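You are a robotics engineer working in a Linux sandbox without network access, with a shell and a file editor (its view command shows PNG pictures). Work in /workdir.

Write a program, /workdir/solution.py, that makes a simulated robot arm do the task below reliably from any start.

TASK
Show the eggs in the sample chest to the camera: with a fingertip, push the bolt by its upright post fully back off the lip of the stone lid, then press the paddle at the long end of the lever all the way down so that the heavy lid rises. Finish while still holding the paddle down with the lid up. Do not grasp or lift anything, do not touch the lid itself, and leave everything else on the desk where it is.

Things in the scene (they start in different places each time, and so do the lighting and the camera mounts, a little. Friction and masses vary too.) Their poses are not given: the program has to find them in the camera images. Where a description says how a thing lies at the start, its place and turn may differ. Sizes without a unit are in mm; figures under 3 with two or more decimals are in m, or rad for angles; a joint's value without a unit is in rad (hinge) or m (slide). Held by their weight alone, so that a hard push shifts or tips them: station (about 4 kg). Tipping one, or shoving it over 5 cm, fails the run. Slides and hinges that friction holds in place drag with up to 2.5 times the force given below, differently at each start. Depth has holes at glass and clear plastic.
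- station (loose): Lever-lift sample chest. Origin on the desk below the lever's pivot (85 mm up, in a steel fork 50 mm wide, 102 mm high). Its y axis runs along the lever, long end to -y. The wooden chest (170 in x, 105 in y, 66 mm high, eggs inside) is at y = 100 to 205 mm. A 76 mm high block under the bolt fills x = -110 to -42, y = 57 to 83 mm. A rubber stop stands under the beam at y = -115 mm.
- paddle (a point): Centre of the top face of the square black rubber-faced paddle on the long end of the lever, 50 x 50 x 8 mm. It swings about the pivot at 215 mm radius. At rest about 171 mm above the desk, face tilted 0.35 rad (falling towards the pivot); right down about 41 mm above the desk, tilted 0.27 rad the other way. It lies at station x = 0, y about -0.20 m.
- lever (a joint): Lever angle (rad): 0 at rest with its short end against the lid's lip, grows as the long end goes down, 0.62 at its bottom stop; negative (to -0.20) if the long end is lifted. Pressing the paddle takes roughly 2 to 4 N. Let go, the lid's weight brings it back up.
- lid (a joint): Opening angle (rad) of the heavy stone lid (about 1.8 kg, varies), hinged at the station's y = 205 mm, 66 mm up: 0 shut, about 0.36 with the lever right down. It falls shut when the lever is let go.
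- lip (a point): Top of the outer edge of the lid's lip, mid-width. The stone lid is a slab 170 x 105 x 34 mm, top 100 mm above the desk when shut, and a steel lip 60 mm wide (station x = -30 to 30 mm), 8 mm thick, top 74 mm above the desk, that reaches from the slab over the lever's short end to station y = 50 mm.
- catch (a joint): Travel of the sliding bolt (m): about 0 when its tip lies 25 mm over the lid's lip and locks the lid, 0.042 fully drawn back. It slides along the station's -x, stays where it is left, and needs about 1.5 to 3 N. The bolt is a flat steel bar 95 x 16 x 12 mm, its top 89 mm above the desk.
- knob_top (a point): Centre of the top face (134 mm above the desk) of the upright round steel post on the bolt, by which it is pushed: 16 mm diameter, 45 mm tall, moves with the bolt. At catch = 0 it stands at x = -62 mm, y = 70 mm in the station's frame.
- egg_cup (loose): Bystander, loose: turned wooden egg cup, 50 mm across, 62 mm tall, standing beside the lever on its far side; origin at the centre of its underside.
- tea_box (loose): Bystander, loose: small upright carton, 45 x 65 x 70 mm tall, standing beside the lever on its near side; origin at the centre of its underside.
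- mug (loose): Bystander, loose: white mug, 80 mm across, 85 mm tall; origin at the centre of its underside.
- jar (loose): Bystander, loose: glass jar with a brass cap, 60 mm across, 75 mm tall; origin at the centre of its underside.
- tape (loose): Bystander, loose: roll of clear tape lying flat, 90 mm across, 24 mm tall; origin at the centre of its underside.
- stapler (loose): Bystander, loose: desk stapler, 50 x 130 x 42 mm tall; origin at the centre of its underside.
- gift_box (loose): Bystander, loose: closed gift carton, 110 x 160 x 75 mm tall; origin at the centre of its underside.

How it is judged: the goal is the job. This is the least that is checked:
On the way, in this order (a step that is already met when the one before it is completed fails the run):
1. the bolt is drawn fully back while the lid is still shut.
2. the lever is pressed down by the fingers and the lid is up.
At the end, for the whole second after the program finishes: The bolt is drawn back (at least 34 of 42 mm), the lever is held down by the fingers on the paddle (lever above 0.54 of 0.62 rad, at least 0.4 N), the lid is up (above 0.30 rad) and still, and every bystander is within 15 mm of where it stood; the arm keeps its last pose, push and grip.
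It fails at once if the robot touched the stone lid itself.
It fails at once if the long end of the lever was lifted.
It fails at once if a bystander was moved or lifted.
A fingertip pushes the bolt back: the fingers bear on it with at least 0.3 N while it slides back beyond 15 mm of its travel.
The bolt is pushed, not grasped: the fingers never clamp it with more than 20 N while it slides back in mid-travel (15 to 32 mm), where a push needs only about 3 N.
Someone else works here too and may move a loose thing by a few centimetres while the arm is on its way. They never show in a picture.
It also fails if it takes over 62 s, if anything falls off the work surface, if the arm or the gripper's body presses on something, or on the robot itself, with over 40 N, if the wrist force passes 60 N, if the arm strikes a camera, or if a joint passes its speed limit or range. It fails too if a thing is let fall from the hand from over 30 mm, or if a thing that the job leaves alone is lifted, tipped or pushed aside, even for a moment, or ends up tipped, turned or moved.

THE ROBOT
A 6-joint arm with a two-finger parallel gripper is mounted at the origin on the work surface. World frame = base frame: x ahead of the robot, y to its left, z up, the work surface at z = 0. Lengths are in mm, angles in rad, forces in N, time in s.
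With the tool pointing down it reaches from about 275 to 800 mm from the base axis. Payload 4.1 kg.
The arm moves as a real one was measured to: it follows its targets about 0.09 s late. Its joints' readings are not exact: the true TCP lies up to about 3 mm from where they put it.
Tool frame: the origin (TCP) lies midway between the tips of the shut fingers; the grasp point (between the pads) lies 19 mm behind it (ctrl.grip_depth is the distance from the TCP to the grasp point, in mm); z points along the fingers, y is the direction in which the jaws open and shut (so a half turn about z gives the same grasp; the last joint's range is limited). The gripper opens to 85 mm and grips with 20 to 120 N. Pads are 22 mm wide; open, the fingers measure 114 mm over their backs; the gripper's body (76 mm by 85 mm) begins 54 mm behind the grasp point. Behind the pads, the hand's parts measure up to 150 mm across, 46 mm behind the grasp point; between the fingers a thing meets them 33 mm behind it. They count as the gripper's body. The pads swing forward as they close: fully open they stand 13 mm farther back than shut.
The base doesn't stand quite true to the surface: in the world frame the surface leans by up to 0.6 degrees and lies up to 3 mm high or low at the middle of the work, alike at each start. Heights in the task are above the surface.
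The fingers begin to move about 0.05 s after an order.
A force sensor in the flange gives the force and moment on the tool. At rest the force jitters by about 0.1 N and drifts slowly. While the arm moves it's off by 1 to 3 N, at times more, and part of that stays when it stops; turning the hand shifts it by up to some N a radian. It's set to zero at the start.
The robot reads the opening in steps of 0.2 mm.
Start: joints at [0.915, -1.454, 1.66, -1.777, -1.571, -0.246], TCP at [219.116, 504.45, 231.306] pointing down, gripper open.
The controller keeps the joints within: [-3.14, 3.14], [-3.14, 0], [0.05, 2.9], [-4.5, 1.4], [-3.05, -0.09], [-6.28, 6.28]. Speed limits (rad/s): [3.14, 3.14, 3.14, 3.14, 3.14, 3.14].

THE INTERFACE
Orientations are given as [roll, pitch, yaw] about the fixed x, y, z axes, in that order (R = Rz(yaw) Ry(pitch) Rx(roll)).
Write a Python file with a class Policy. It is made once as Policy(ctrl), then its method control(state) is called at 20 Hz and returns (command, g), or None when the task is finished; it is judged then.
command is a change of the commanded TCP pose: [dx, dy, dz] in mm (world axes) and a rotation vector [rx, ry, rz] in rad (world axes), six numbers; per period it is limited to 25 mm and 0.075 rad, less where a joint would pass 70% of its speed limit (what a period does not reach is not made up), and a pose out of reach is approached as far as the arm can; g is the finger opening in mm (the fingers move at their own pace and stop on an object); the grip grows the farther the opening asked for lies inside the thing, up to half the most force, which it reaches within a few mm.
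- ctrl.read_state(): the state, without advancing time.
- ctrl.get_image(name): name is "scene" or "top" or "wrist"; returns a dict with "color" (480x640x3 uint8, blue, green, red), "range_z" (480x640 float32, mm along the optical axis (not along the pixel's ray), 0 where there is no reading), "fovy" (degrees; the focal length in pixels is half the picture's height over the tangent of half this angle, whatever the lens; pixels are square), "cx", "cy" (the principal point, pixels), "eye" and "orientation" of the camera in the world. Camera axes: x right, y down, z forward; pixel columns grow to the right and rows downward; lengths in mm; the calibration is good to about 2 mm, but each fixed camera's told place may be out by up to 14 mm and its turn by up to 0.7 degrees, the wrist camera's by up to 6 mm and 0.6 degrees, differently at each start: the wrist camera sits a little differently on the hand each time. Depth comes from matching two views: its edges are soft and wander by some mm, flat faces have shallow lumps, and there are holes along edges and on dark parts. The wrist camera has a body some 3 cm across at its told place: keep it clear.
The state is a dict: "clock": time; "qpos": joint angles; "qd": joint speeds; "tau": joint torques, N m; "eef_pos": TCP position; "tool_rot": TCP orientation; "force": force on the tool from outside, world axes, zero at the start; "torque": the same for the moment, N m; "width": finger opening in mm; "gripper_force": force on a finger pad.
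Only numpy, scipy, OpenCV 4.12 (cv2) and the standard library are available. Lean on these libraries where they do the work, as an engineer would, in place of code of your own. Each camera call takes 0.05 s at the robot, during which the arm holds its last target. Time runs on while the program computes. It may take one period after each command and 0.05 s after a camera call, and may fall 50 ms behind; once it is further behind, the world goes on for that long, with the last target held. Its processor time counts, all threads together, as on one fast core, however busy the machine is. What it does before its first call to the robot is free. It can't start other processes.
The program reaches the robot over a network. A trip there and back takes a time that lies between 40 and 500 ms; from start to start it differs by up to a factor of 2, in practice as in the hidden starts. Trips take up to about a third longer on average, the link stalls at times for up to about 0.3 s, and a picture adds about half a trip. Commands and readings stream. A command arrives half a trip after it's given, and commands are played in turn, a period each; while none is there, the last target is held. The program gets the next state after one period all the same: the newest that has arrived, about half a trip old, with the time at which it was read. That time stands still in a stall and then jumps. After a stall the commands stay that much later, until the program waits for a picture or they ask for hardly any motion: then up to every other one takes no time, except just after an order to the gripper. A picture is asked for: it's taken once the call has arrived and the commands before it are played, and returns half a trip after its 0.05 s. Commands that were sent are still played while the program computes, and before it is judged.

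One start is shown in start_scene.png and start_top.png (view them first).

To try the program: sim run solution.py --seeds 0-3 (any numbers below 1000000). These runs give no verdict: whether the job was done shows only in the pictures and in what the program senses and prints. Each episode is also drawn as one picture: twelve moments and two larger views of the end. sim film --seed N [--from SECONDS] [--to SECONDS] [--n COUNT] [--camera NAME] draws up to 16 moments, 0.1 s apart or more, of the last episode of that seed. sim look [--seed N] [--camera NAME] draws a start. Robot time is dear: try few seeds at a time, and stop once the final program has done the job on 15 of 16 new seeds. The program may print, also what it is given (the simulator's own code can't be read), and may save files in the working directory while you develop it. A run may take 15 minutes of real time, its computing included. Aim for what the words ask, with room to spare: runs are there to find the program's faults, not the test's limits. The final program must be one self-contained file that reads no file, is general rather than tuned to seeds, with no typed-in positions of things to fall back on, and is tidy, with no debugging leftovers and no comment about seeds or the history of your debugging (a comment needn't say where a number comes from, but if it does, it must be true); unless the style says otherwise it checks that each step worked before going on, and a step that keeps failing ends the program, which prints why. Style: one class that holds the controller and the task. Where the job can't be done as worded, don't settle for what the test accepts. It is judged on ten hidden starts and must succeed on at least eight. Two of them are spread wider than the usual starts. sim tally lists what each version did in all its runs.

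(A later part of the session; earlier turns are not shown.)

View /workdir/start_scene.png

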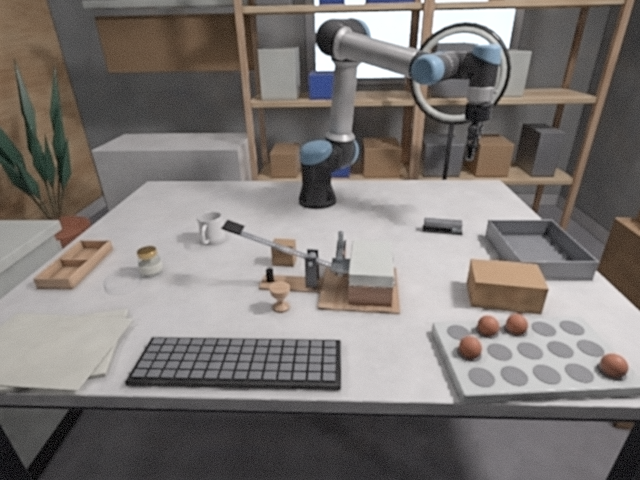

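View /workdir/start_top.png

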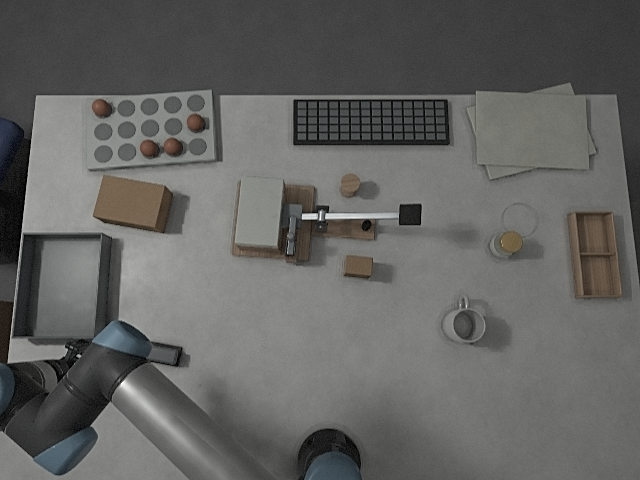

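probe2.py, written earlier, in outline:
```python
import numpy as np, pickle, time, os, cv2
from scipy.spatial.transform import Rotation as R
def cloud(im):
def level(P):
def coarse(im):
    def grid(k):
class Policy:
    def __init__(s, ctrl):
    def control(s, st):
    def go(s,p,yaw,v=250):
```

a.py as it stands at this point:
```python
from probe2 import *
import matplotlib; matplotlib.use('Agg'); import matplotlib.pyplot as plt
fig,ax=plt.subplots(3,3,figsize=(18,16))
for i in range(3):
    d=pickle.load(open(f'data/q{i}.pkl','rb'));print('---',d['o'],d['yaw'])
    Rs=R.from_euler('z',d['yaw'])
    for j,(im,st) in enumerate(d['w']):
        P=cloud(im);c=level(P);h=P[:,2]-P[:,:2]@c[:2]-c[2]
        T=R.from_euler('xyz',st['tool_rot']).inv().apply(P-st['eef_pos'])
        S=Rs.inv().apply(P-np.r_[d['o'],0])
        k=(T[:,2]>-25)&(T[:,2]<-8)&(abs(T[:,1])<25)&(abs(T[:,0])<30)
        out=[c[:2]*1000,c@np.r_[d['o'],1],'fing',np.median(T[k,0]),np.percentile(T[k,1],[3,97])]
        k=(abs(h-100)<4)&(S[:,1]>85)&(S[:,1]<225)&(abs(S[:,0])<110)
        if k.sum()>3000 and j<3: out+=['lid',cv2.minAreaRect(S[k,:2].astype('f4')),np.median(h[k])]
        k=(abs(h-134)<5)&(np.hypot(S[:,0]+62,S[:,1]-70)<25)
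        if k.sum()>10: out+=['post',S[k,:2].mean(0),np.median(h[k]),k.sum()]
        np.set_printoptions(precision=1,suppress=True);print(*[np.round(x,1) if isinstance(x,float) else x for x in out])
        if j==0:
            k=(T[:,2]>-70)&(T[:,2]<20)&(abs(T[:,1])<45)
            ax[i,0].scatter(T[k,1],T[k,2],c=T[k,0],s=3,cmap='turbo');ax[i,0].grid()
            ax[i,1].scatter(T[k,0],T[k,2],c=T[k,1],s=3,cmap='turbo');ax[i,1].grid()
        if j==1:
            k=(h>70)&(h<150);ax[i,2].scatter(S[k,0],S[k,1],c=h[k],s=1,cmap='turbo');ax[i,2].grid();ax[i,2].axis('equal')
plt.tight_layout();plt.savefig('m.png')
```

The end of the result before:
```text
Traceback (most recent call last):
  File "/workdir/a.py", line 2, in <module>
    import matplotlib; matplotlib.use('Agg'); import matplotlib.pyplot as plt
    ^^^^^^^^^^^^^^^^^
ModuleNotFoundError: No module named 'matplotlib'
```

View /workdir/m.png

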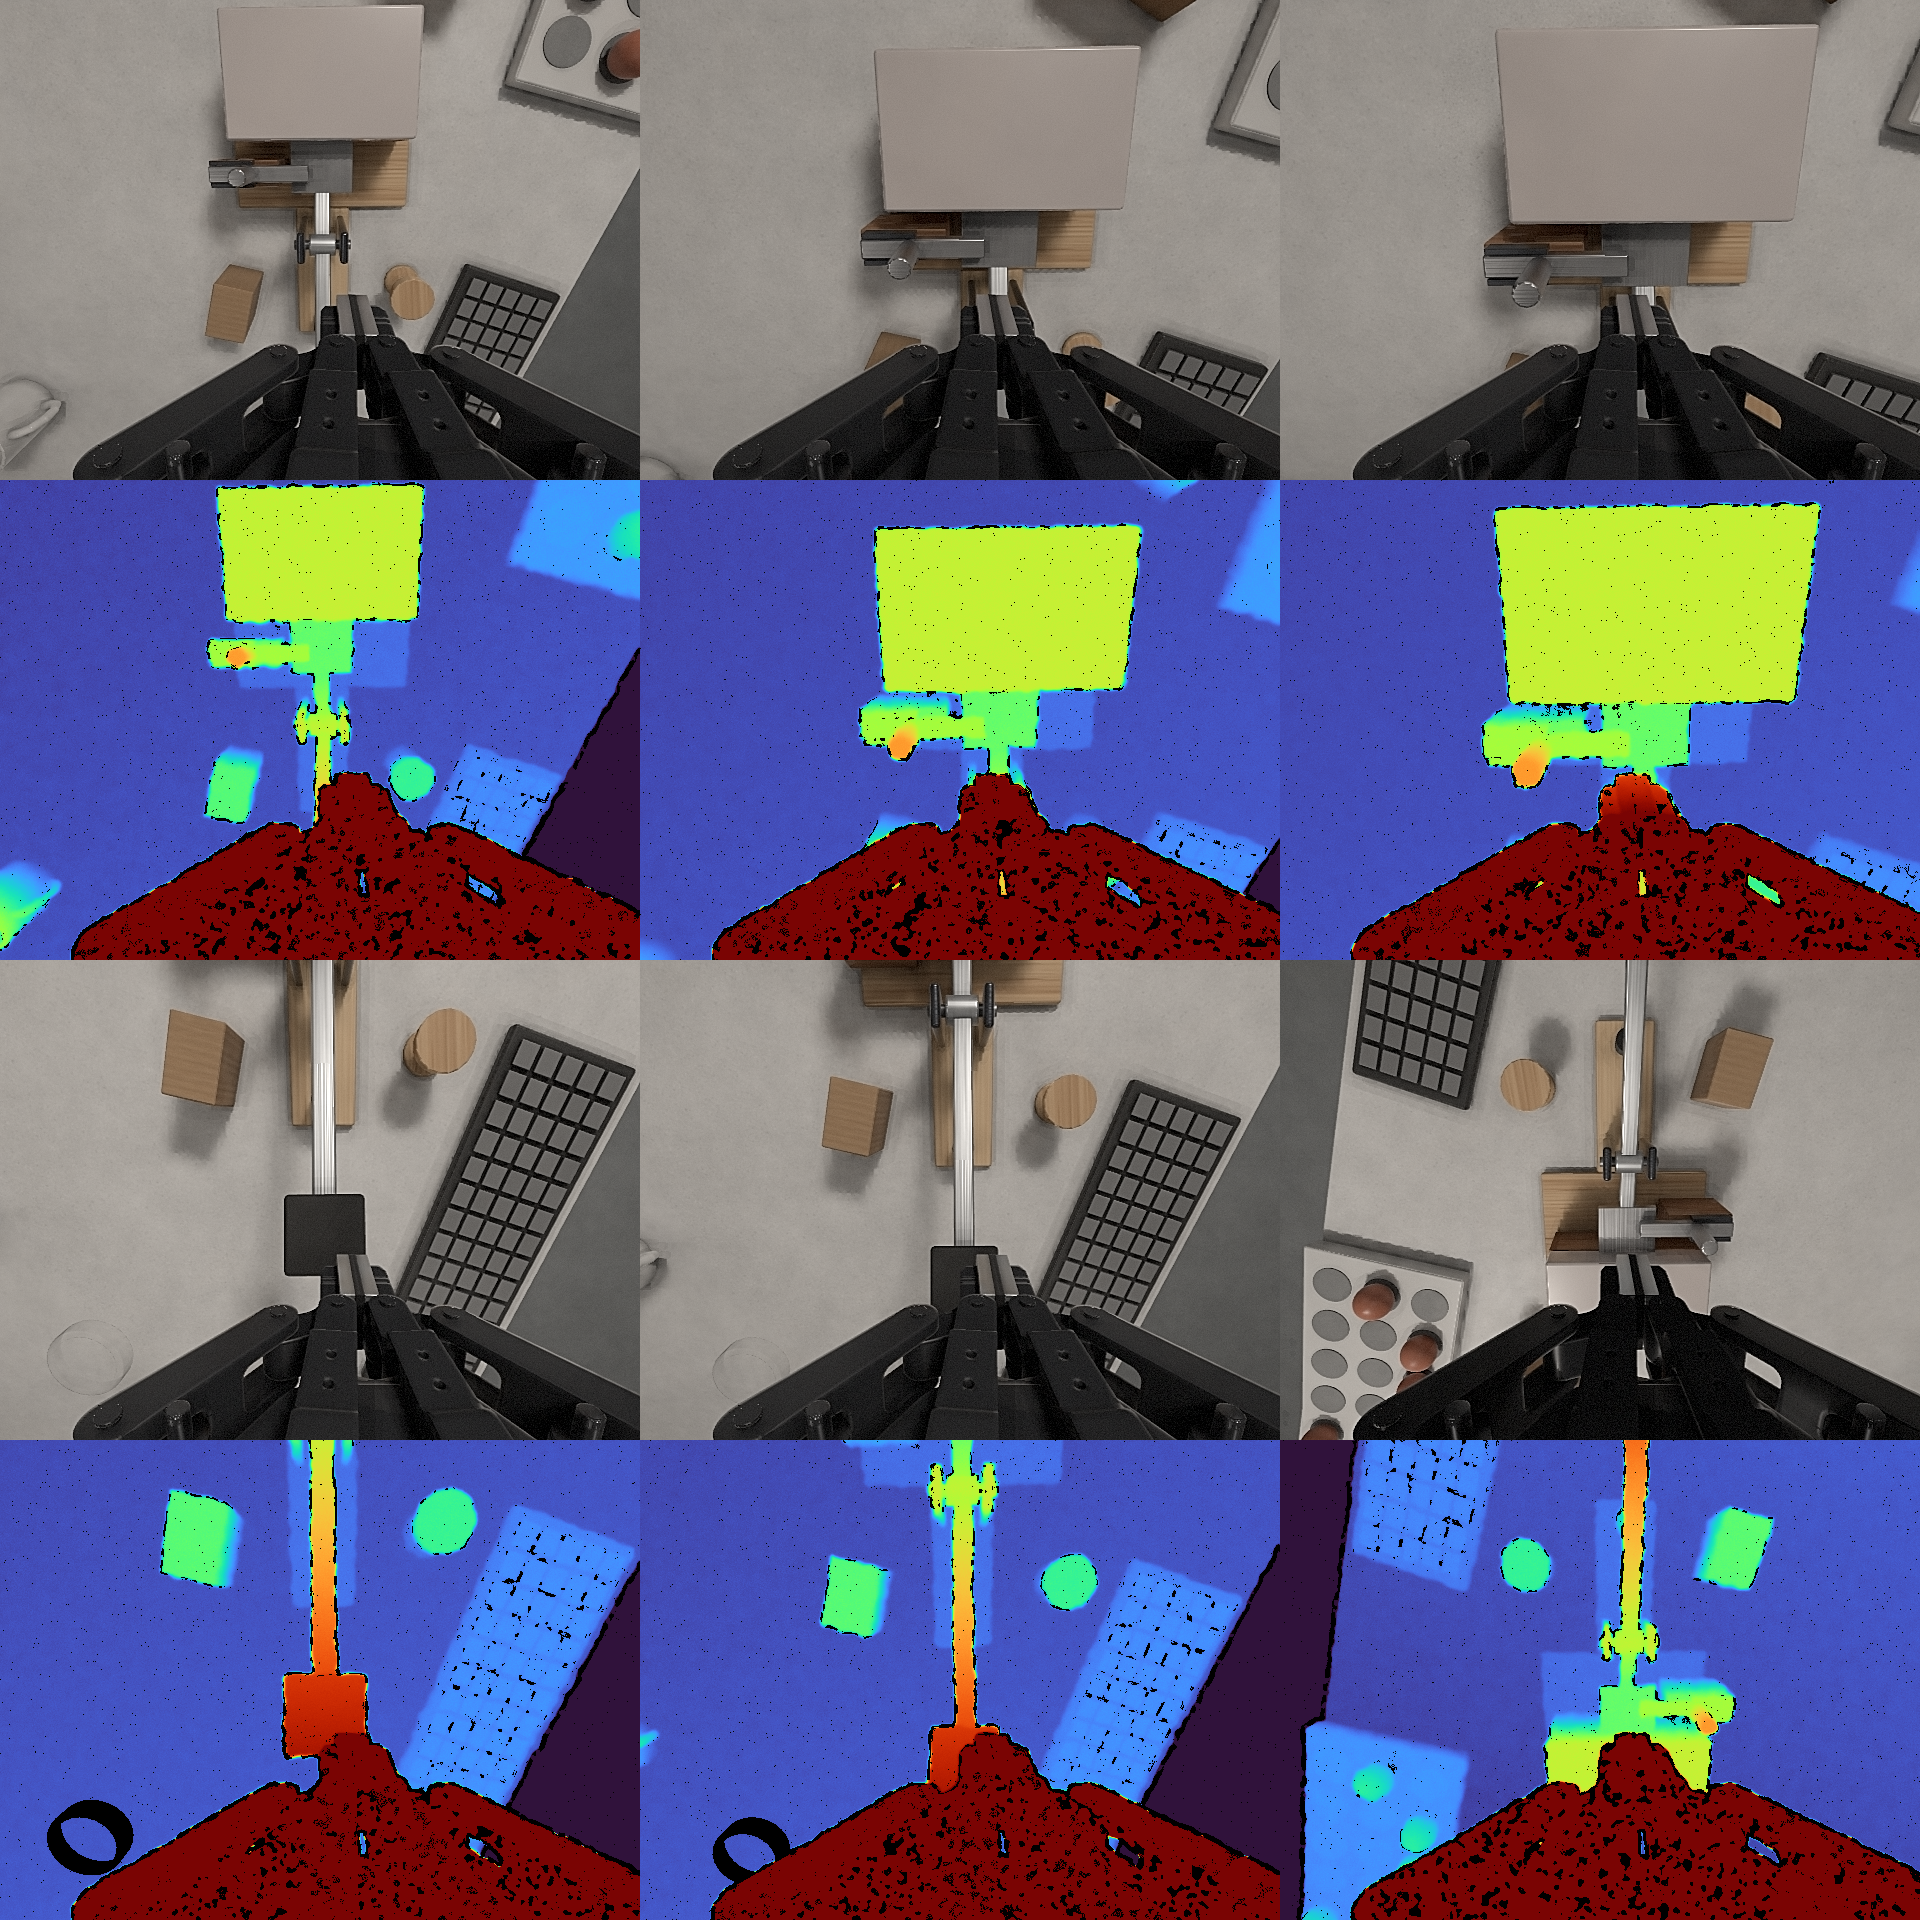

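```bash
cd /workdir; cat > a.py <<'E'
from probe2 import *
def sc(x,y,c,xr,yr,cr,g=10):
    im=np.full((500,500,3),255,'u1')
    X=lambda x:((x-xr[0])/(xr[1]-xr[0])*499).astype(int);Y=lambda y:(499-(y-yr[0])/(yr[1]-yr[0])*499).astype(int)
    for t in np.arange(-300,300,g):
        t=np.array(t);col=(0,0,0) if t==0 else (210,)*3
        cv2.line(im,(int(X(t)),0),(int(X(t)),499),col);cv2.line(im,(0,int(Y(t))),(499,int(Y(t))),col)
    C=cv2.applyColorMap(np.clip((c-cr[0])/(cr[1]-cr[0])*255,0,255).astype('u1')[:,None],cv2.COLORMAP_TURBO)[:,0]
    a,b=X(x),Y(y);k=(a>=0)&(a<499)&(b>=0)&(b<499)
    for i in (0,1):
        for j in (0,1): im[b[k]+i,a[k]+j]=C[k]
    return im
rows=[]
for i in range(3):
    d=pickle.load(open(f'data/q{i}.pkl','rb'));print('---',d['o'],d['yaw'])
    Rs=R.from_euler('z',d['yaw']);r=[]
    for j,(im,st) in enumerate(d['w']):
        P=cloud(im);c=level(P);h=P[:,2]-P[:,:2]@c[:2]-c[2]
        T=R.from_euler('xyz',st['tool_rot']).inv().apply(P-st['eef_pos'])
        S=Rs.inv().apply(P-np.r_[d['o'],0])
        k=(T[:,2]>-25)&(T[:,2]<-8)&(abs(T[:,1])<25)&(abs(T[:,0])<30)
        out=[c[:2]*1000,c@np.r_[d['o'],1],'fing',np.median(T[k,0]),np.percentile(T[k,1],[3,97])]
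        k=(abs(h-100)<4)&(S[:,1]>85)&(S[:,1]<225)&(abs(S[:,0])<110)
        if k.sum()>3000 and j<3: out+=['lid',np.hstack(cv2.minAreaRect(S[k,:2].astype('f4'))),np.median(h[k])]
        k=(abs(h-134)<5)&(np.hypot(S[:,0]+62,S[:,1]-70)<25)
        if k.sum()>10: out+=['post',S[k,:2].mean(0),np.median(h[k]),k.sum()]
        np.set_printoptions(precision=1,suppress=True);print(*[np.round(x,1) if isinstance(x,float) else x for x in out])
        if j==0:
            k=(T[:,2]>-70)&(T[:,2]<20)&(abs(T[:,1])<45)
            r+=[sc(T[k,1],T[k,2],T[k,0],(-40,40),(-65,15),(-10,25)),sc(T[k,0],T[k,2],T[k,1],(-40,40),(-65,15),(-25,25))]
        if j==1:
            k=(h>70)&(h<150);r+=[sc(S[k,0],S[k,1],h[k],(-125,125),(-10,240),(70,140))]
    rows.append(np.hstack(r))
cv2.imwrite('m.png',np.vstack(rows))
E
python3 a.py
```

View /workdir/m.png

```text
--- [627.58604144  83.47765143] 0.32437709328539976
[ 6.9 -5.8] -2.2 fing 5.0 [-11.3  14.6] lid [-11.9 146.6 169.  104.7   0.9] 100.5 post [-79.9  64.5] 134.1 208
[ 6.7 -5.6] -1.7 fing 5.1 [-11.3  14.1] lid [-11.4 146.  170.  106.1   0.5] 100.5 post [-80.1  64.9] 134.4 343
[ 6.7 -5.6] -1.5 fing 5.1 [-10.9  15. ] lid [-11.7 146.2 171.  105.9   0.5] 100.5 post [-80.1  65.4] 134.4 583
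[ 7.4 -6.6] -1.7 fing 5.2 [-10.8  14.7]
[ 7.3 -6.5] -1.9 fing 5.2 [-11.3  14.3]
[ -2.2 -11. ] -2.1 fing 5.3 [-10.9  14.7] post [-82.4  70.9] 134.3 143
--- [596.4 102. ] -0.042728246172940354
[-5.8 -9.1] 3.2 fing 7.1 [-10.1  15. ] lid [-14.3 145.2 168.2 104.7   2.1] 99.9 post [-77.3  61.4] 133.4 223
[-5.8 -9. ] 2.7 fing 7.4 [-10.   14.9] lid [-13.4 145.6 169.7 104.7   1.7] 100.0 post [-76.8  63.3] 133.4 426
[-5.9 -9.1] 2.6 fing 7.2 [-10.1  15.3] lid [-12.8 145.3 169.9 104.8   1.9] 100.0 post [-76.2  63.2] 133.4 609
[ -5.3 -10.3] 2.9 fing 7.5 [-10.4  15.1]
[ -5.3 -10. ] 3.1 fing 7.2 [-10.2  15.2]
[10.4 -7.3] 3.2 fing 7.0 [-10.5  15.7] post [-79.6  66.2] 133.4 174
--- [567.8  40.2] 0.18756480864815783
[  0.9 -10.8] 1.1 fing 7.6 [-15.9   9.2] lid [ -2.6 132.4 169.4  95.9   0.4] 100.2 post [-63.4  47.2] 133.8 64
[  0.7 -10.5] 1.3 fing 7.0 [-15.9   9.9] lid [ -1.6 131.7 169.3  97.3   1.4] 100.2 post [-63.9  48.7] 133.8 222
[  0.7 -10.6] 1.4 fing 7.8 [-15.9   9.1] lid [ -1.5 132.9 170.8  97.1   0.5] 100.2 post [-63.5  49.2] 133.9 320
[  1.3 -11.7] 0.9 fing 7.5 [-15.8  10.1]
[  1.2 -11.5] 0.9 fing 7.6 [-16.    9.5]
[ 4.  -6.2] 1.1 fing 7.3 [-15.9   9.6] post [-57.3  49.9] 134.2 136
```

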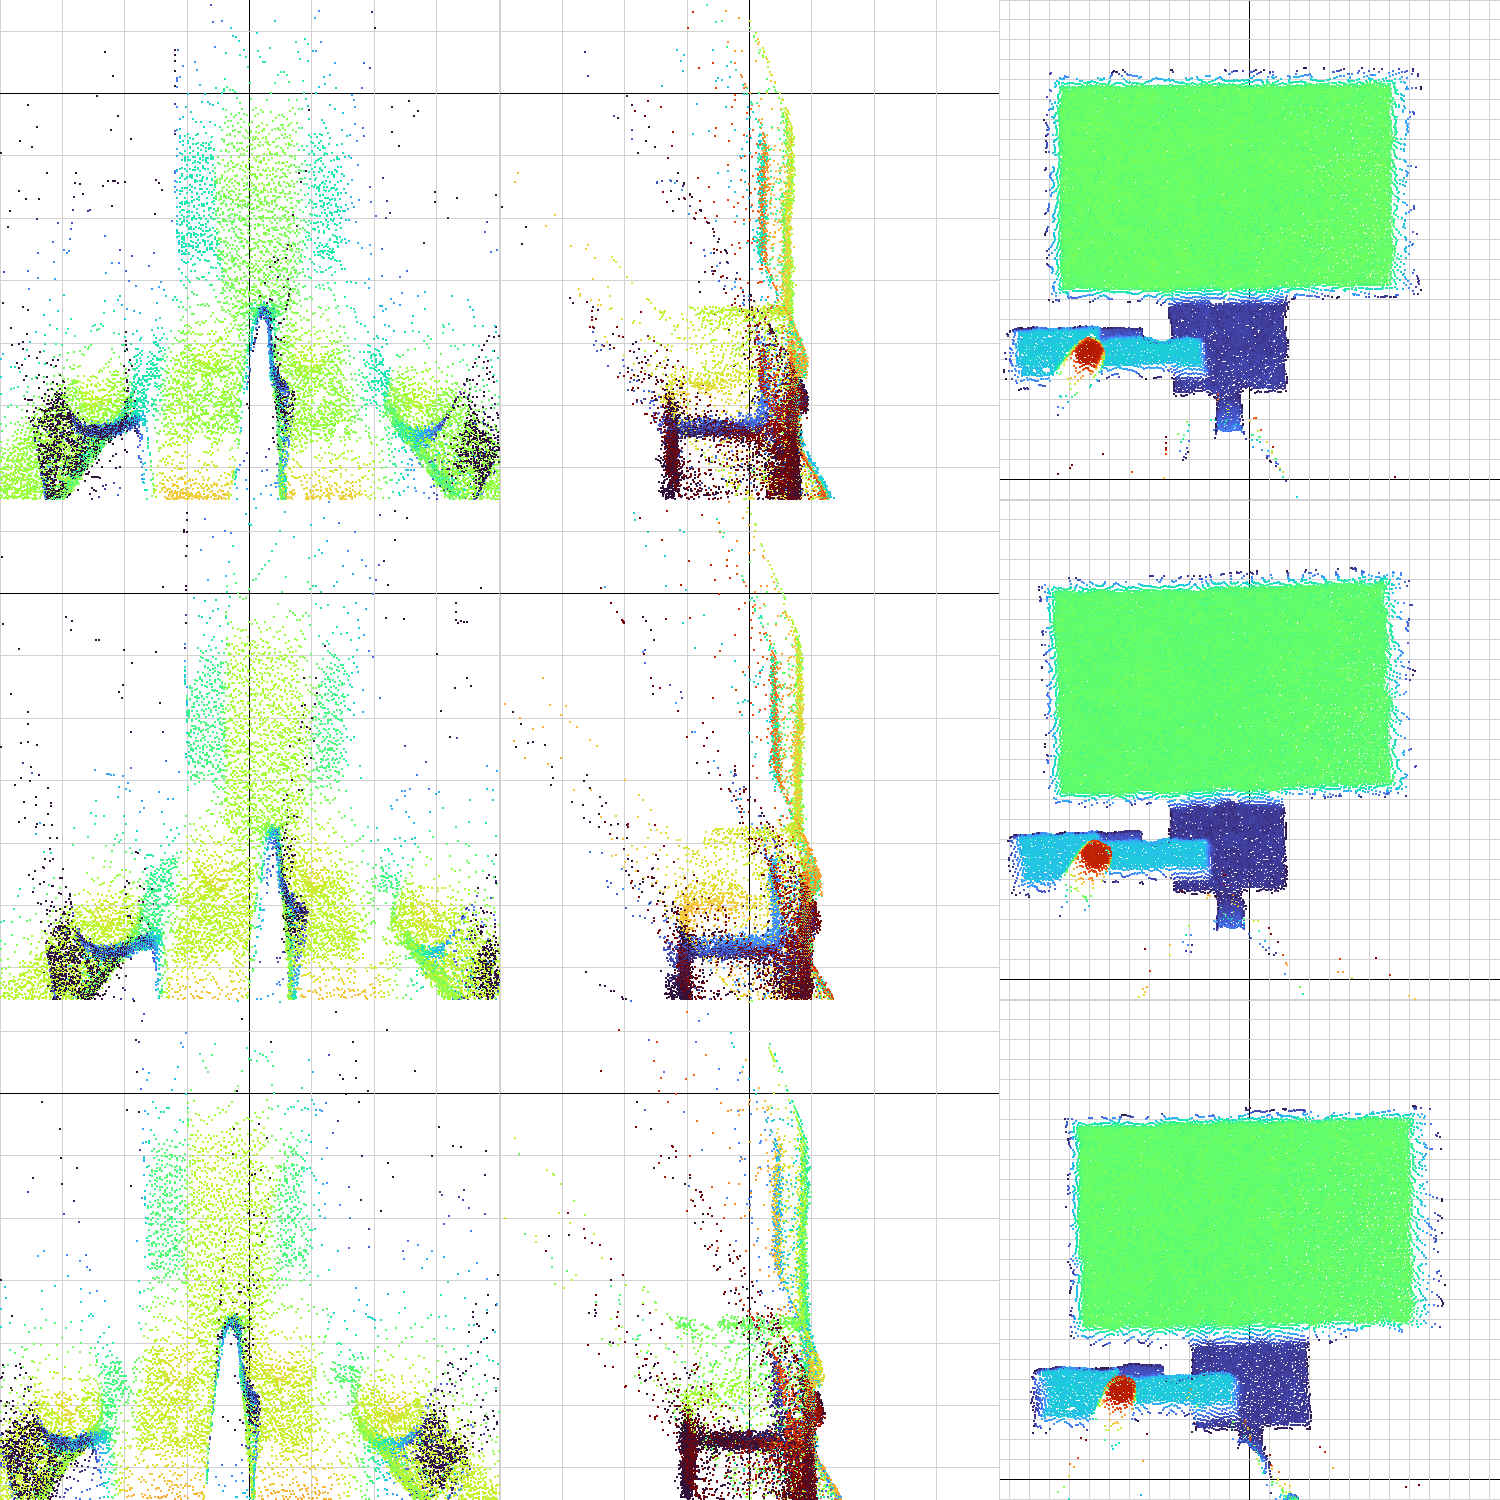

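```bash
cd /workdir; cat > solution.py <<'E'
"""Open the lever-lift sample chest: push its bolt back, then hold its paddle down.

The station is found roughly with a fixed camera, and measured again with the wrist
camera just before each touch. All work is done with the tips of the shut fingers,
pointing down. Both strokes end at a stop that is felt with the force sensor.
Units: mm, rad, N, s.
"""
import cv2
import numpy as np
from scipy.spatial.transform import Rotation

PERIOD = 0.05
ATTEMPTS = 3

# The station, in its own frame.
LID_SIZE = np.array([105.0, 170.0])
LID_Y, LID_TOP = 152.5, 100.0
LID_UP = 0.30
POST_X, POST_Y, POST_TOP, POST_RADIUS = -62.0, 70.0, 134.0, 8.0
BOLT_TRAVEL = 42.0
PIVOT_Z = 85.0
LEVER_ARM, LEVER_TILT, LEVER_TRAVEL = 215.0, 0.35, 0.62
PADDLE_SIZE = 50.0
PADDLE_RISE = 13.3          # of its face above the lever's axis

# The shut fingers.
TIP_HALF_WIDTH = 11.0       # along tool x
TIP_HALF_DEPTH = 14.5       # along tool y

# Fingertip places in the station's frame.
PUSH_Z = 115.0              # on the post, and above the lid and the fork
CLEAR_Z = 235.0             # above everything on the desk
WIDE_VIEW = np.array([-20.0, 90.0, 260.0])
BOLT_VIEW = np.array([-28.0, 78.0, 170.0])
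PADDLE_VIEW = np.array([0.0, -218.0, CLEAR_Z])


class Policy:
    def __init__(self, ctrl):
        self.ctrl = ctrl
        self.state = None
        self.target = None                  # commanded TCP position
        self.target_yaw = None
        self.origin = None                  # the station's frame in the world
        self.yaw = None
        self.tip_offset = np.zeros(3)       # where the wrist camera sees the TCP, tool axes
        self.bolt = None                    # travel of the bolt as last seen
        self.steps = self._task()

    def control(self, state):
        self.state = state
        try:
            command = next(self.steps, None)
        except RuntimeError as error:
            print(f"Stopped: {error}.")
            return None
        return None if command is None else (command, 0.0)

    # ---------------------------------------------------------------- the task

    def _task(self):
        self.target = np.array(self.state["eef_pos"], float)
        self.target_yaw = self.state["tool_rot"][2]
        yield from self._retry("finding the station", self._find_station)
        yield from self._retry("drawing the bolt", self._draw_bolt)
        yield from self._retry("pressing the paddle", self._press_paddle)
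        print("Done: the bolt is back, the paddle is held down and the lid is up.")

    def _retry(self, name, step):
        for attempt in range(ATTEMPTS):
            try:
                if attempt and self.origin is not None:
                    yield from self._find_station()
                yield from step()
                return
            except RuntimeError as error:
                print(f"Attempt {attempt + 1} at {name} failed: {error}.")
                yield from self._rise(60.0)
        raise RuntimeError(f"{name} failed {ATTEMPTS} times")

    def _find_station(self):
        if not (self._spot_station("top") or self._spot_station("scene")):
            raise RuntimeError("neither fixed camera shows the lid with its lever")
        yield from self._move(self._world(WIDE_VIEW), 300.0, turn=True)
        self._calibrate_wrist_camera()
        yield from self._look(WIDE_VIEW, self._measure_chest, 40.0)

    def _draw_bolt(self):
        yield from self._look(BOLT_VIEW, self._measure_chest, 6.0)
        if self.bolt < BOLT_TRAVEL - 1.0:
            touch_x = POST_X + POST_RADIUS + TIP_HALF_DEPTH

            def tip(travel):
                return self._world([touch_x - travel, POST_Y, PUSH_Z])

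            start = self.bolt - 12.0
            yield from self._move(tip(start) + [0.0, 0.0, 30.0], 100.0)
            yield from self._move(tip(start), 50.0, force_limit=8.0)
            end = yield from self._stroke(tip, start, BOLT_TRAVEL, speed=20.0, window=5.0)
            yield from self._move(tip(end - 10.0), 50.0)
            yield from self._move(self.target + [0.0, 0.0, BOLT_VIEW[2] - PUSH_Z], 150.0)
            yield from self._look(None, self._measure_chest)
        if self.bolt < BOLT_TRAVEL - 3.0:
            raise RuntimeError(f"the bolt is only {self.bolt:.0f} mm back")
        print(f"The bolt is {self.bolt:.1f} mm back.")

    def _press_paddle(self):
        def tip(arc):
            angle = arc / LEVER_ARM
            edge_drop = TIP_HALF_WIDTH * abs(np.sin(LEVER_TILT - angle))
            return self._world(self._paddle(angle) + [0.0, 0.0, edge_drop])

        yield from self._rise(200.0)
        yield from self._look(PADDLE_VIEW, self._measure_lever, 8.0)
        start = -15.0
        yield from self._move(tip(start), 100.0)
        yield from self._stroke(tip, start, LEVER_TRAVEL * LEVER_ARM, speed=40.0, window=8.0)
        angle = self._lid_angle()
        if angle < LID_UP:
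            raise RuntimeError(f"the lid is only {angle:.2f} rad open")
        print(f"The lid is {angle:.2f} rad open.")

    def _look(self, view, measure, tolerance=np.inf):
        """Measure the station from a viewpoint, following it until it is well in view."""
        for _ in range(4):
            if view is not None and np.linalg.norm(self._world(view) - self.target) > min(tolerance, 40.0):
                yield from self._move(self._world(view), 250.0, turn=True)
            if measure() and (view is None or np.linalg.norm(self._world(view) - self.target) < tolerance):
                return
            tolerance = max(tolerance, 1.0)
        raise RuntimeError("the wrist camera gives no steady view of the station")

    # ---------------------------------------------------------------- geometry

    def _world(self, point):
        return self.origin + Rotation.from_euler("z", self.yaw).apply(point)

    def _local(self, points):
        return Rotation.from_euler("z", -self.yaw).apply(points - self.origin)

    def _place_station(self, local, world, y_axis):
        """Set the station's frame from one of its points and its y direction."""
        self.yaw = np.arctan2(-y_axis[0], y_axis[1])
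        self.origin = world - Rotation.from_euler("z", self.yaw).apply(local)

    @staticmethod
    def _paddle(angle):
        """Centre of the paddle's face, in the station's frame, at a lever angle."""
        return Rotation.from_euler("x", angle - LEVER_TILT).apply([0.0, -LEVER_ARM, PADDLE_RISE]) + [0.0, 0.0, PIVOT_Z]

    # -------------------------------------------------------------- perception

    def _cloud(self, camera):
        image = self.ctrl.get_image(camera)
        rows, cols = np.nonzero(image["range_z"] > 0)
        depth = image["range_z"][rows, cols]
        focal = image["range_z"].shape[0] / 2 / np.tan(np.radians(image["fovy"]) / 2)
        points = np.c_[(cols - image["cx"]) / focal * depth, (rows - image["cy"]) / focal * depth, depth]
        return points @ Rotation.from_euler("xyz", image["orientation"]).as_matrix().T + image["eye"]

    def _survey(self, camera):
        """World points seen by a camera, and their heights above the desk."""
        points = self._cloud(camera)
        if camera == "wrist":
            points -= self._tool_rotation().apply(self.tip_offset)
            points = points[points[:, 2] < self.target[2] - 15.0]
        desk = points[::9]
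        desk = desk[(abs(desk[:, 2]) < 40.0) & (np.hypot(desk[:, 0], desk[:, 1]) < 900.0)]
        if len(desk) < 200:
            raise RuntimeError(f"the {camera} camera does not show the desk")
        terms = np.c_[desk[:, :2], np.ones(len(desk))]
        plane = np.array([0.0, 0.0, np.median(desk[:, 2])])
        for band in (12.0, 8.0, 5.0, 4.0, 3.0):
            near = abs(terms @ plane - desk[:, 2]) < band
            plane = np.linalg.lstsq(terms[near], desk[near, 2], rcond=None)[0]
        return points, points[:, 2] - points[:, :2] @ plane[:2] - plane[2]

    def _tool_rotation(self):
        return Rotation.from_euler("xyz", [np.pi, 0.0, self.target_yaw])

    @staticmethod
    def _patches(points, cell, narrowest):
        """Split points into patches that, seen from above, are at least so wide; largest first."""
        points = points[np.hypot(points[:, 0], points[:, 1]) < 1100.0]
        if not len(points):
            return []
        width = int(narrowest / cell) | 1
        cells = ((points[:, :2] - points[:, :2].min(axis=0)) / cell).astype(int) + width
        grid = np.zeros(cells.max(axis=0) + width + 1, np.uint8)
        grid[tuple(cells.T)] = 1
        grid = cv2.morphologyEx(grid, cv2.MORPH_CLOSE, np.ones((3, 3), np.uint8))
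        grid = cv2.morphologyEx(grid, cv2.MORPH_OPEN, cv2.getStructuringElement(cv2.MORPH_ELLIPSE, (width, width)))
        _, labels, stats, _ = cv2.connectedComponentsWithStats(grid)
        labels = labels[tuple(cells.T)]
        patches = [points[labels == 1 + i] for i in np.argsort(-stats[1:, cv2.CC_STAT_AREA])]
        return [patch for patch in patches if len(patch) > 10]

    @staticmethod
    def _rectangle(patch):
        """Centre, (short, long) sides and direction of the short side of a patch's outline."""
        centre, sides, degrees = cv2.minAreaRect(patch[:, :2].astype(np.float32))
        angle = np.radians(degrees + (90.0 if sides[0] > sides[1] else 0.0))
        return np.r_[centre, np.median(patch[:, 2])], np.sort(sides), np.array([np.cos(angle), np.sin(angle)])

    def _spot_station(self, camera):
        """Place the station roughly: a slab at the lid's height with a beam rising away from it."""
        points, height = self._survey(camera)
        raised = (height > 125.0) & (height < 195.0)
        for patch in self._patches(points[abs(height - LID_TOP) < 11.0], 5.0, 45.0):
            centre, sides, _ = self._rectangle(patch)
            if np.any(abs(sides - LID_SIZE) > 45.0):
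                continue
            offset = centre[:2] - points[raised, :2]
            reach = np.linalg.norm(offset, axis=1) - LID_Y
            misfit = height[raised] - PIVOT_Z - PADDLE_RISE - reach * np.tan(LEVER_TILT)
            beam = offset[(abs(misfit) < 18.0) & (reach < LEVER_ARM + PADDLE_SIZE / 2)]
            if len(beam) < 40:
                continue
            beam /= np.linalg.norm(beam, axis=1, keepdims=True)
            agree = beam[::5] @ beam.T > np.cos(0.08)
            beam = beam[agree[agree.sum(axis=1).argmax()]]
            if len(beam) >= 40:
                self._place_station([0.0, LID_Y, LID_TOP], np.r_[centre[:2], LID_TOP], beam.mean(axis=0))
                return True
        return False

    def _calibrate_wrist_camera(self):
        """Take the wrist camera's sideways error from where it sees the shut fingertips."""
        points = self._tool_rotation().inv().apply(self._cloud("wrist") - self.target)
        tips = points[np.all(abs(points - [5.0, 0.0, -18.0]) < [15.0, 25.0, 8.0], axis=1)]
        if len(tips) < 100:
            raise RuntimeError("the wrist camera does not show the fingertips")
        middle = np.percentile(tips[:, 1], [3, 97]).mean()
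        side = np.median(tips[abs(tips[:, 1] - middle) < 4.0, 0])
        self.tip_offset = np.array([side - TIP_HALF_WIDTH, middle, 0.0])

    def _measure_chest(self):
        """Place the station by its lid and post, and read the bolt. True if both were seen whole."""
        points, height = self._survey("wrist")
        slabs = self._patches(points[abs(height - LID_TOP) < 4.0], 2.0, 30.0)
        if not slabs:
            return False
        centre, sides, y_axis = self._rectangle(slabs[0])
        whole = np.all(abs(sides - LID_SIZE) < 6.0)
        known_axis = np.array([-np.sin(self.yaw), np.cos(self.yaw)])
        y_axis = y_axis * np.sign(y_axis @ known_axis) if whole else known_axis
        self._place_station([0.0, LID_Y, LID_TOP], centre, y_axis)
        local = self._local(points[abs(height - POST_TOP) < 4.0])
        local = local[np.all(abs(local[:, :2] - [POST_X - BOLT_TRAVEL / 2, POST_Y]) < [45.0, 16.0], axis=1)]
        if not whole or len(local) < 30:
            return False
        post = np.median(local, axis=0)
        self.bolt = POST_X - post[0]
        self.origin = self._world([0.0, post[1] - POST_Y, 0.0])
        return True

    def _measure_lever(self):
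        """Place the station by its paddle and beam. True if the paddle was seen whole."""
        points, height = self._survey("wrist")
        rest = self._paddle(0.0)
        faces = self._patches(points[abs(height - rest[2]) < 14.0], 2.0, 22.0)
        if not faces:
            return False
        centre, sides, _ = self._rectangle(faces[0])
        distance = np.linalg.norm(points[:, :2] - centre[:2], axis=1)
        misfit = height - (rest[2] - 8.0 - distance * np.tan(LEVER_TILT))
        beam = points[(distance > 70.0) & (distance < 130.0) & (abs(misfit) < 10.0)]
        if len(beam) < 50:
            return False
        self._place_station(rest, centre, np.median(beam[:, :2], axis=0) - centre[:2])
        return np.all(abs(sides - PADDLE_SIZE) < 9.0)

    def _lid_angle(self):
        """The lid's opening angle, from the slope of its top in a fixed camera."""
        for camera in ("top", "scene"):
            points, height = self._survey(camera)
            local = self._local(np.c_[points[:, :2], height + self.origin[2]])
            around = np.all(abs(local - [0.0, LID_Y + 10.0, LID_TOP + 20.0]) < [120.0, 90.0, 30.0], axis=1)
            for patch in self._patches(local[around], 5.0, 45.0)[:1]:
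                centre, sides, _ = self._rectangle(patch)
                inner = patch[np.all(abs(patch[:, :2] - centre[:2]) < [60.0, 30.0], axis=1)]
                if sides[0] > 80.0 and len(inner) > 50:
                    return -np.arctan(np.polyfit(inner[:, 1], inner[:, 2], 1)[0])
        raise RuntimeError("neither fixed camera shows the lid")

    # ------------------------------------------------------------------ motion

    def _step_to(self, position, turn=0.0):
        command = np.r_[position - self.target, 0.0, 0.0, turn]
        self.target = np.array(position)
        self.target_yaw += turn
        return command

    def _lag(self):
        return np.linalg.norm(self.state["eef_pos"] - self.target)

    def _settle(self):
        """Hold the target until the readings show the arm at rest there."""
        deadline = self.state["clock"] + 3.0
        while self._lag() > 0.5 or np.abs(self.state["qd"]).max() > 0.008:
            if self.state["clock"] > deadline:
                self.target = np.array(self.state["eef_pos"], float)
                self.target_yaw = self.state["tool_rot"][2]
                raise RuntimeError("the arm did not reach its target")
            yield np.zeros(6)

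    def _move(self, goal, speed, turn=False, force_limit=20.0):
        """A smooth straight move through free space, optionally squaring the hand to the station."""
        start, force = self.target, np.array(self.state["force"])
        angle = (self.yaw + np.pi / 2 - self.target_yaw + np.pi) % (2 * np.pi) - np.pi if turn else 0.0
        duration = np.pi / 2 * max(np.linalg.norm(goal - start) / speed, abs(angle) / 0.9, 0.25)
        shares = (1 - np.cos(np.linspace(0.0, np.pi, int(duration / PERIOD) + 2))) / 2
        for share, gain in zip(shares[1:], np.diff(shares)):
            if np.linalg.norm(self.state["force"] - force) > force_limit:
                raise RuntimeError("the hand met something on its way")
            yield self._step_to(start + share * (goal - start), gain * angle)
        yield from self._settle()

    def _rise(self, speed):
        if self.target[2] < CLEAR_Z - 10.0:
            yield from self._move(np.r_[self.target[:2], CLEAR_Z], speed, force_limit=np.inf)

    def _stroke(self, path, start, stop, speed, window):
        zero = np.array(self.state["force"])
        place = start
        while place < stop + window:
            direction = path(place) - path(place + 1.0)
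            push = (self.state["force"] - zero) @ direction / np.linalg.norm(direction)
            if push > 12.0:
                break
            place += PERIOD * np.clip(4.0 * (stop - window - place), 1.5, speed)
            yield self._step_to(path(place))
        for _ in range(20):
            yield np.zeros(6)
        print("stroke", place, stop)
        return place
E
cat > dbg_tail.py <<'E'

import pickle, os, time
_Base = Policy
class _Ctrl:
    def __init__(s,c,p): s.c=c; s.p=p
    def get_image(s,n):
        im=s.c.get_image(n); s.p.ims.append((n,im,s.p.target.copy(),s.p.target_yaw,s.p.state['clock'])); return im
class Policy(_Base):
    def __init__(s,c):
        s.ims=[];s.log=[];super().__init__(_Ctrl(c,s))
    def _say(s,n,r): print(f"  t={s.state['clock']:.1f} {n} {r} o={np.round(s.origin,1)} yaw={s.yaw:.3f} bolt={s.bolt and round(s.bolt,1)} off={np.round(s.tip_offset,1)}"); return r
    def _measure_chest(s): return s._say('chest',super()._measure_chest())
    def _measure_lever(s): return s._say('lever',super()._measure_lever())
    def _spot_station(s,c): return s._say('spot '+c,super()._spot_station(c))
    def control(s,st):
        r=super().control(st)
        s.log.append(np.r_[st['clock'],st['eef_pos'],st['force'],s.target,s.origin if s.origin is not None else [0,0,0],s.yaw or 0,np.abs(st['qd']).max()])
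        if r is None:
            n='/workdir/data/r_%s_%d.pkl'%(time.strftime('%H%M%S'),s.log[0][10]); print('  ',n)
            pickle.dump({'log':np.array(s.log),'ims':s.ims},open(n,'wb'))
        return r
E
cat solution.py dbg_tail.py > dbg.py; sim run dbg.py --seeds 0-1
```

```text
seed 0: stopped at 62.00 s: out of time (62.0 s, 5.33 s of it while the program computed)
  peaks (forces smoothed over 0.04 s; joint_speed as a share of its limit): {'wrist_N': 15.86, 'joint_speed': 0.24}
  printed:
      t=0.0 spot top True o=[594.8  98.6   0. ] yaw=-0.031 bolt=None off=[0. 0. 0.]
      t=7.7 chest True o=[583.7 100.4   1.6] yaw=-0.017 bolt=3.4 off=[-3.2  2.8  0. ]
      t=9.6 chest True o=[586.5 101.    1.2] yaw=-0.004 bolt=4.8 off=[-3.2  2.8  0. ]
    stroke 47.064025412581785 42.0
      t=24.8 chest True o=[582.2 100.5   0.9] yaw=-0.016 bolt=41.6 off=[-3.2  2.8  0. ]
    The bolt is 41.6 mm back.
      t=28.8 lever True o=[579.1  95.5   5. ] yaw=-0.006 bolt=41.6 off=[-3.2  2.8  0. ]
    stroke 137.759962139577 133.3
    Attempt 1 at pressing the paddle failed: the lid is only 0.11 rad open.
      t=49.9 spot top True o=[591.5  95.2   0. ] yaw=-0.024 bolt=41.6 off=[-3.2  2.8  0. ]
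      t=52.6 chest True o=[582.5 100.3   1.6] yaw=-0.009 bolt=40.2 off=[-2.8  2.5  0. ]
      t=55.8 lever True o=[580.1  95.7   4.8] yaw=-0.008 bolt=40.2 off=[-2.8  2.5  0. ]
seed 1: stopped at 62.00 s: out of time (62.0 s, 6.85 s of it while the program computed)
  peaks (forces smoothed over 0.04 s; joint_speed as a share of its limit): {'wrist_N': 14.09, 'joint_speed': 0.31}
  printed:
      t=0.0 spot top True o=[566.   34.8   0. ] yaw=0.211 bolt=None off=[0. 0. 0.]
      t=9.1 chest True o=[577.3  22.3  -0. ] yaw=0.219 bolt=2.3 off=[-2.6 -3.5  0. ]
      t=10.7 chest True o=[5.762e+02 2.120e+01 2.000e-01] yaw=0.205 bolt=2.1 off=[-2.6 -3.5  0. ]
    stroke 47.0144855575591 42.0
      t=25.3 chest True o=[5.753e+02 2.160e+01 1.000e-01] yaw=0.213 bolt=43.1 off=[-2.6 -3.5  0. ]
    The bolt is 43.1 mm back.
      t=28.9 lever True o=[572.8  15.9   4.1] yaw=0.213 bolt=43.1 off=[-2.6 -3.5  0. ]
    stroke 136.03496213957726 133.3
    Attempt 1 at pressing the paddle failed: the lid is only -0.02 rad open.
      t=48.4 spot top False o=[572.8  15.9   4.1] yaw=0.213 bolt=43.1 off=[-2.6 -3.5  0. ]
      t=48.4 spot scene True o=[581.1  18.3   0. ] yaw=0.216 bolt=43.1 off=[-2.6 -3.5  0. ]
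      t=51.0 chest True o=[574.6  20.6   0. ] yaw=0.214 bolt=41.7 off=[-2.3 -3.3  0. ]
      t=53.9 lever True o=[573.   14.    4.1] yaw=0.211 bolt=41.7 off=[-2.3 -3.3  0. ]
      t=54.9 lever True o=[571.6  14.5   4. ] yaw=0.222 bolt=41.7 off=[-2.3 -3.3  0. ]
seed 0 drawn, picture: /workdir/pics/film_8_0.png
seed 1 drawn, picture: /workdir/pics/film_8_1.png
2 run
```

View /workdir/pics/film_8_0.png

```bash
cd /workdir; sim film --seed 0 --from 42 --to 44 --n 2 --camera top; sim film --seed 0 --from 30 --to 44 --n 6 --camera scene
```

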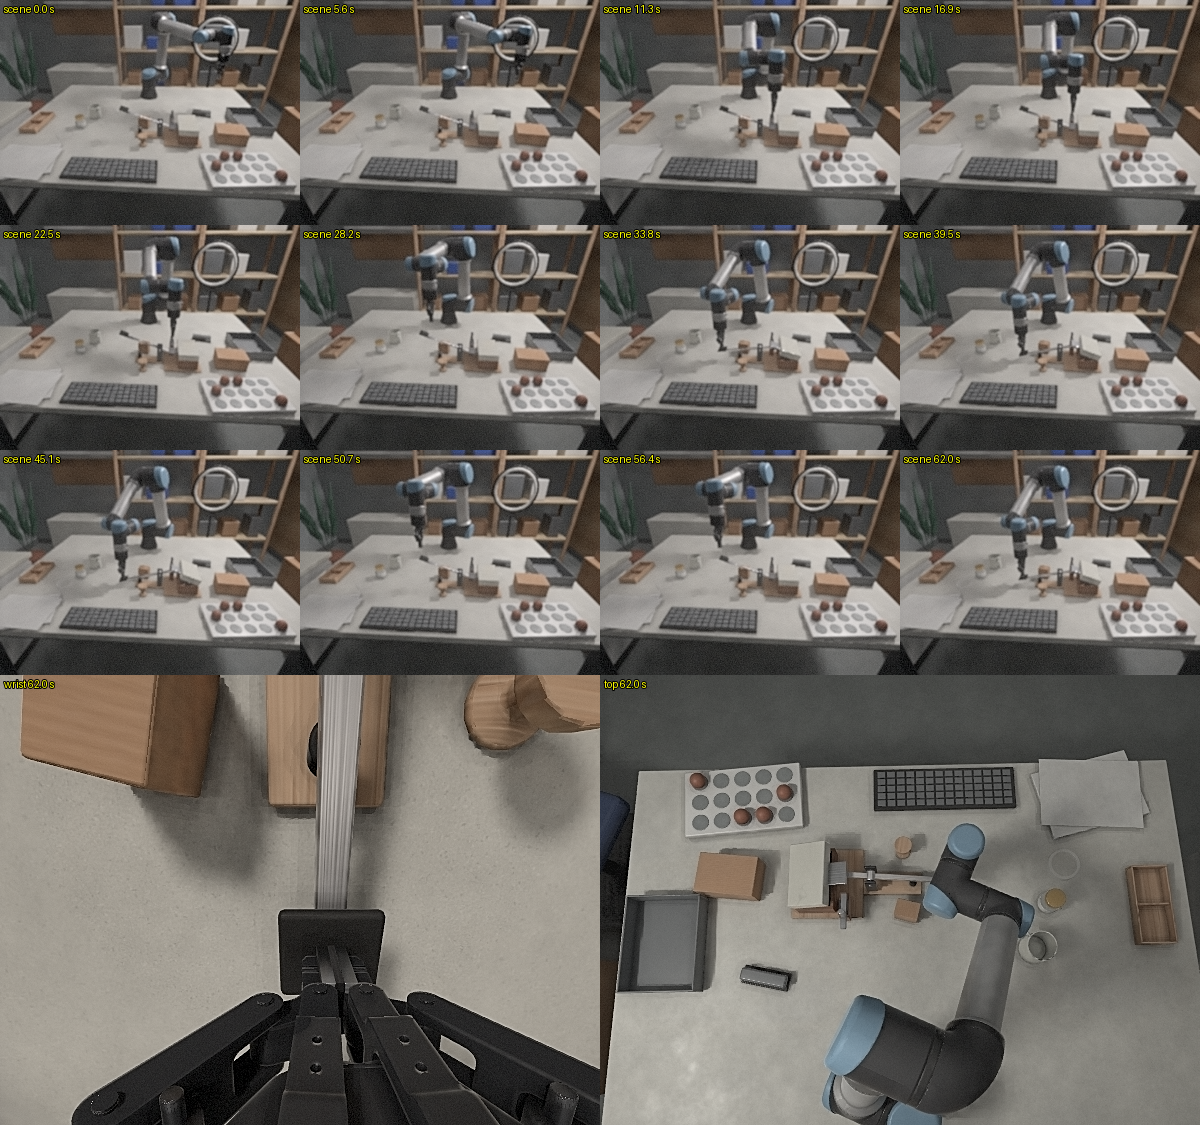

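```text
picture: /workdir/pics/part_0_0.png
picture: /workdir/pics/part_1_0.png
```

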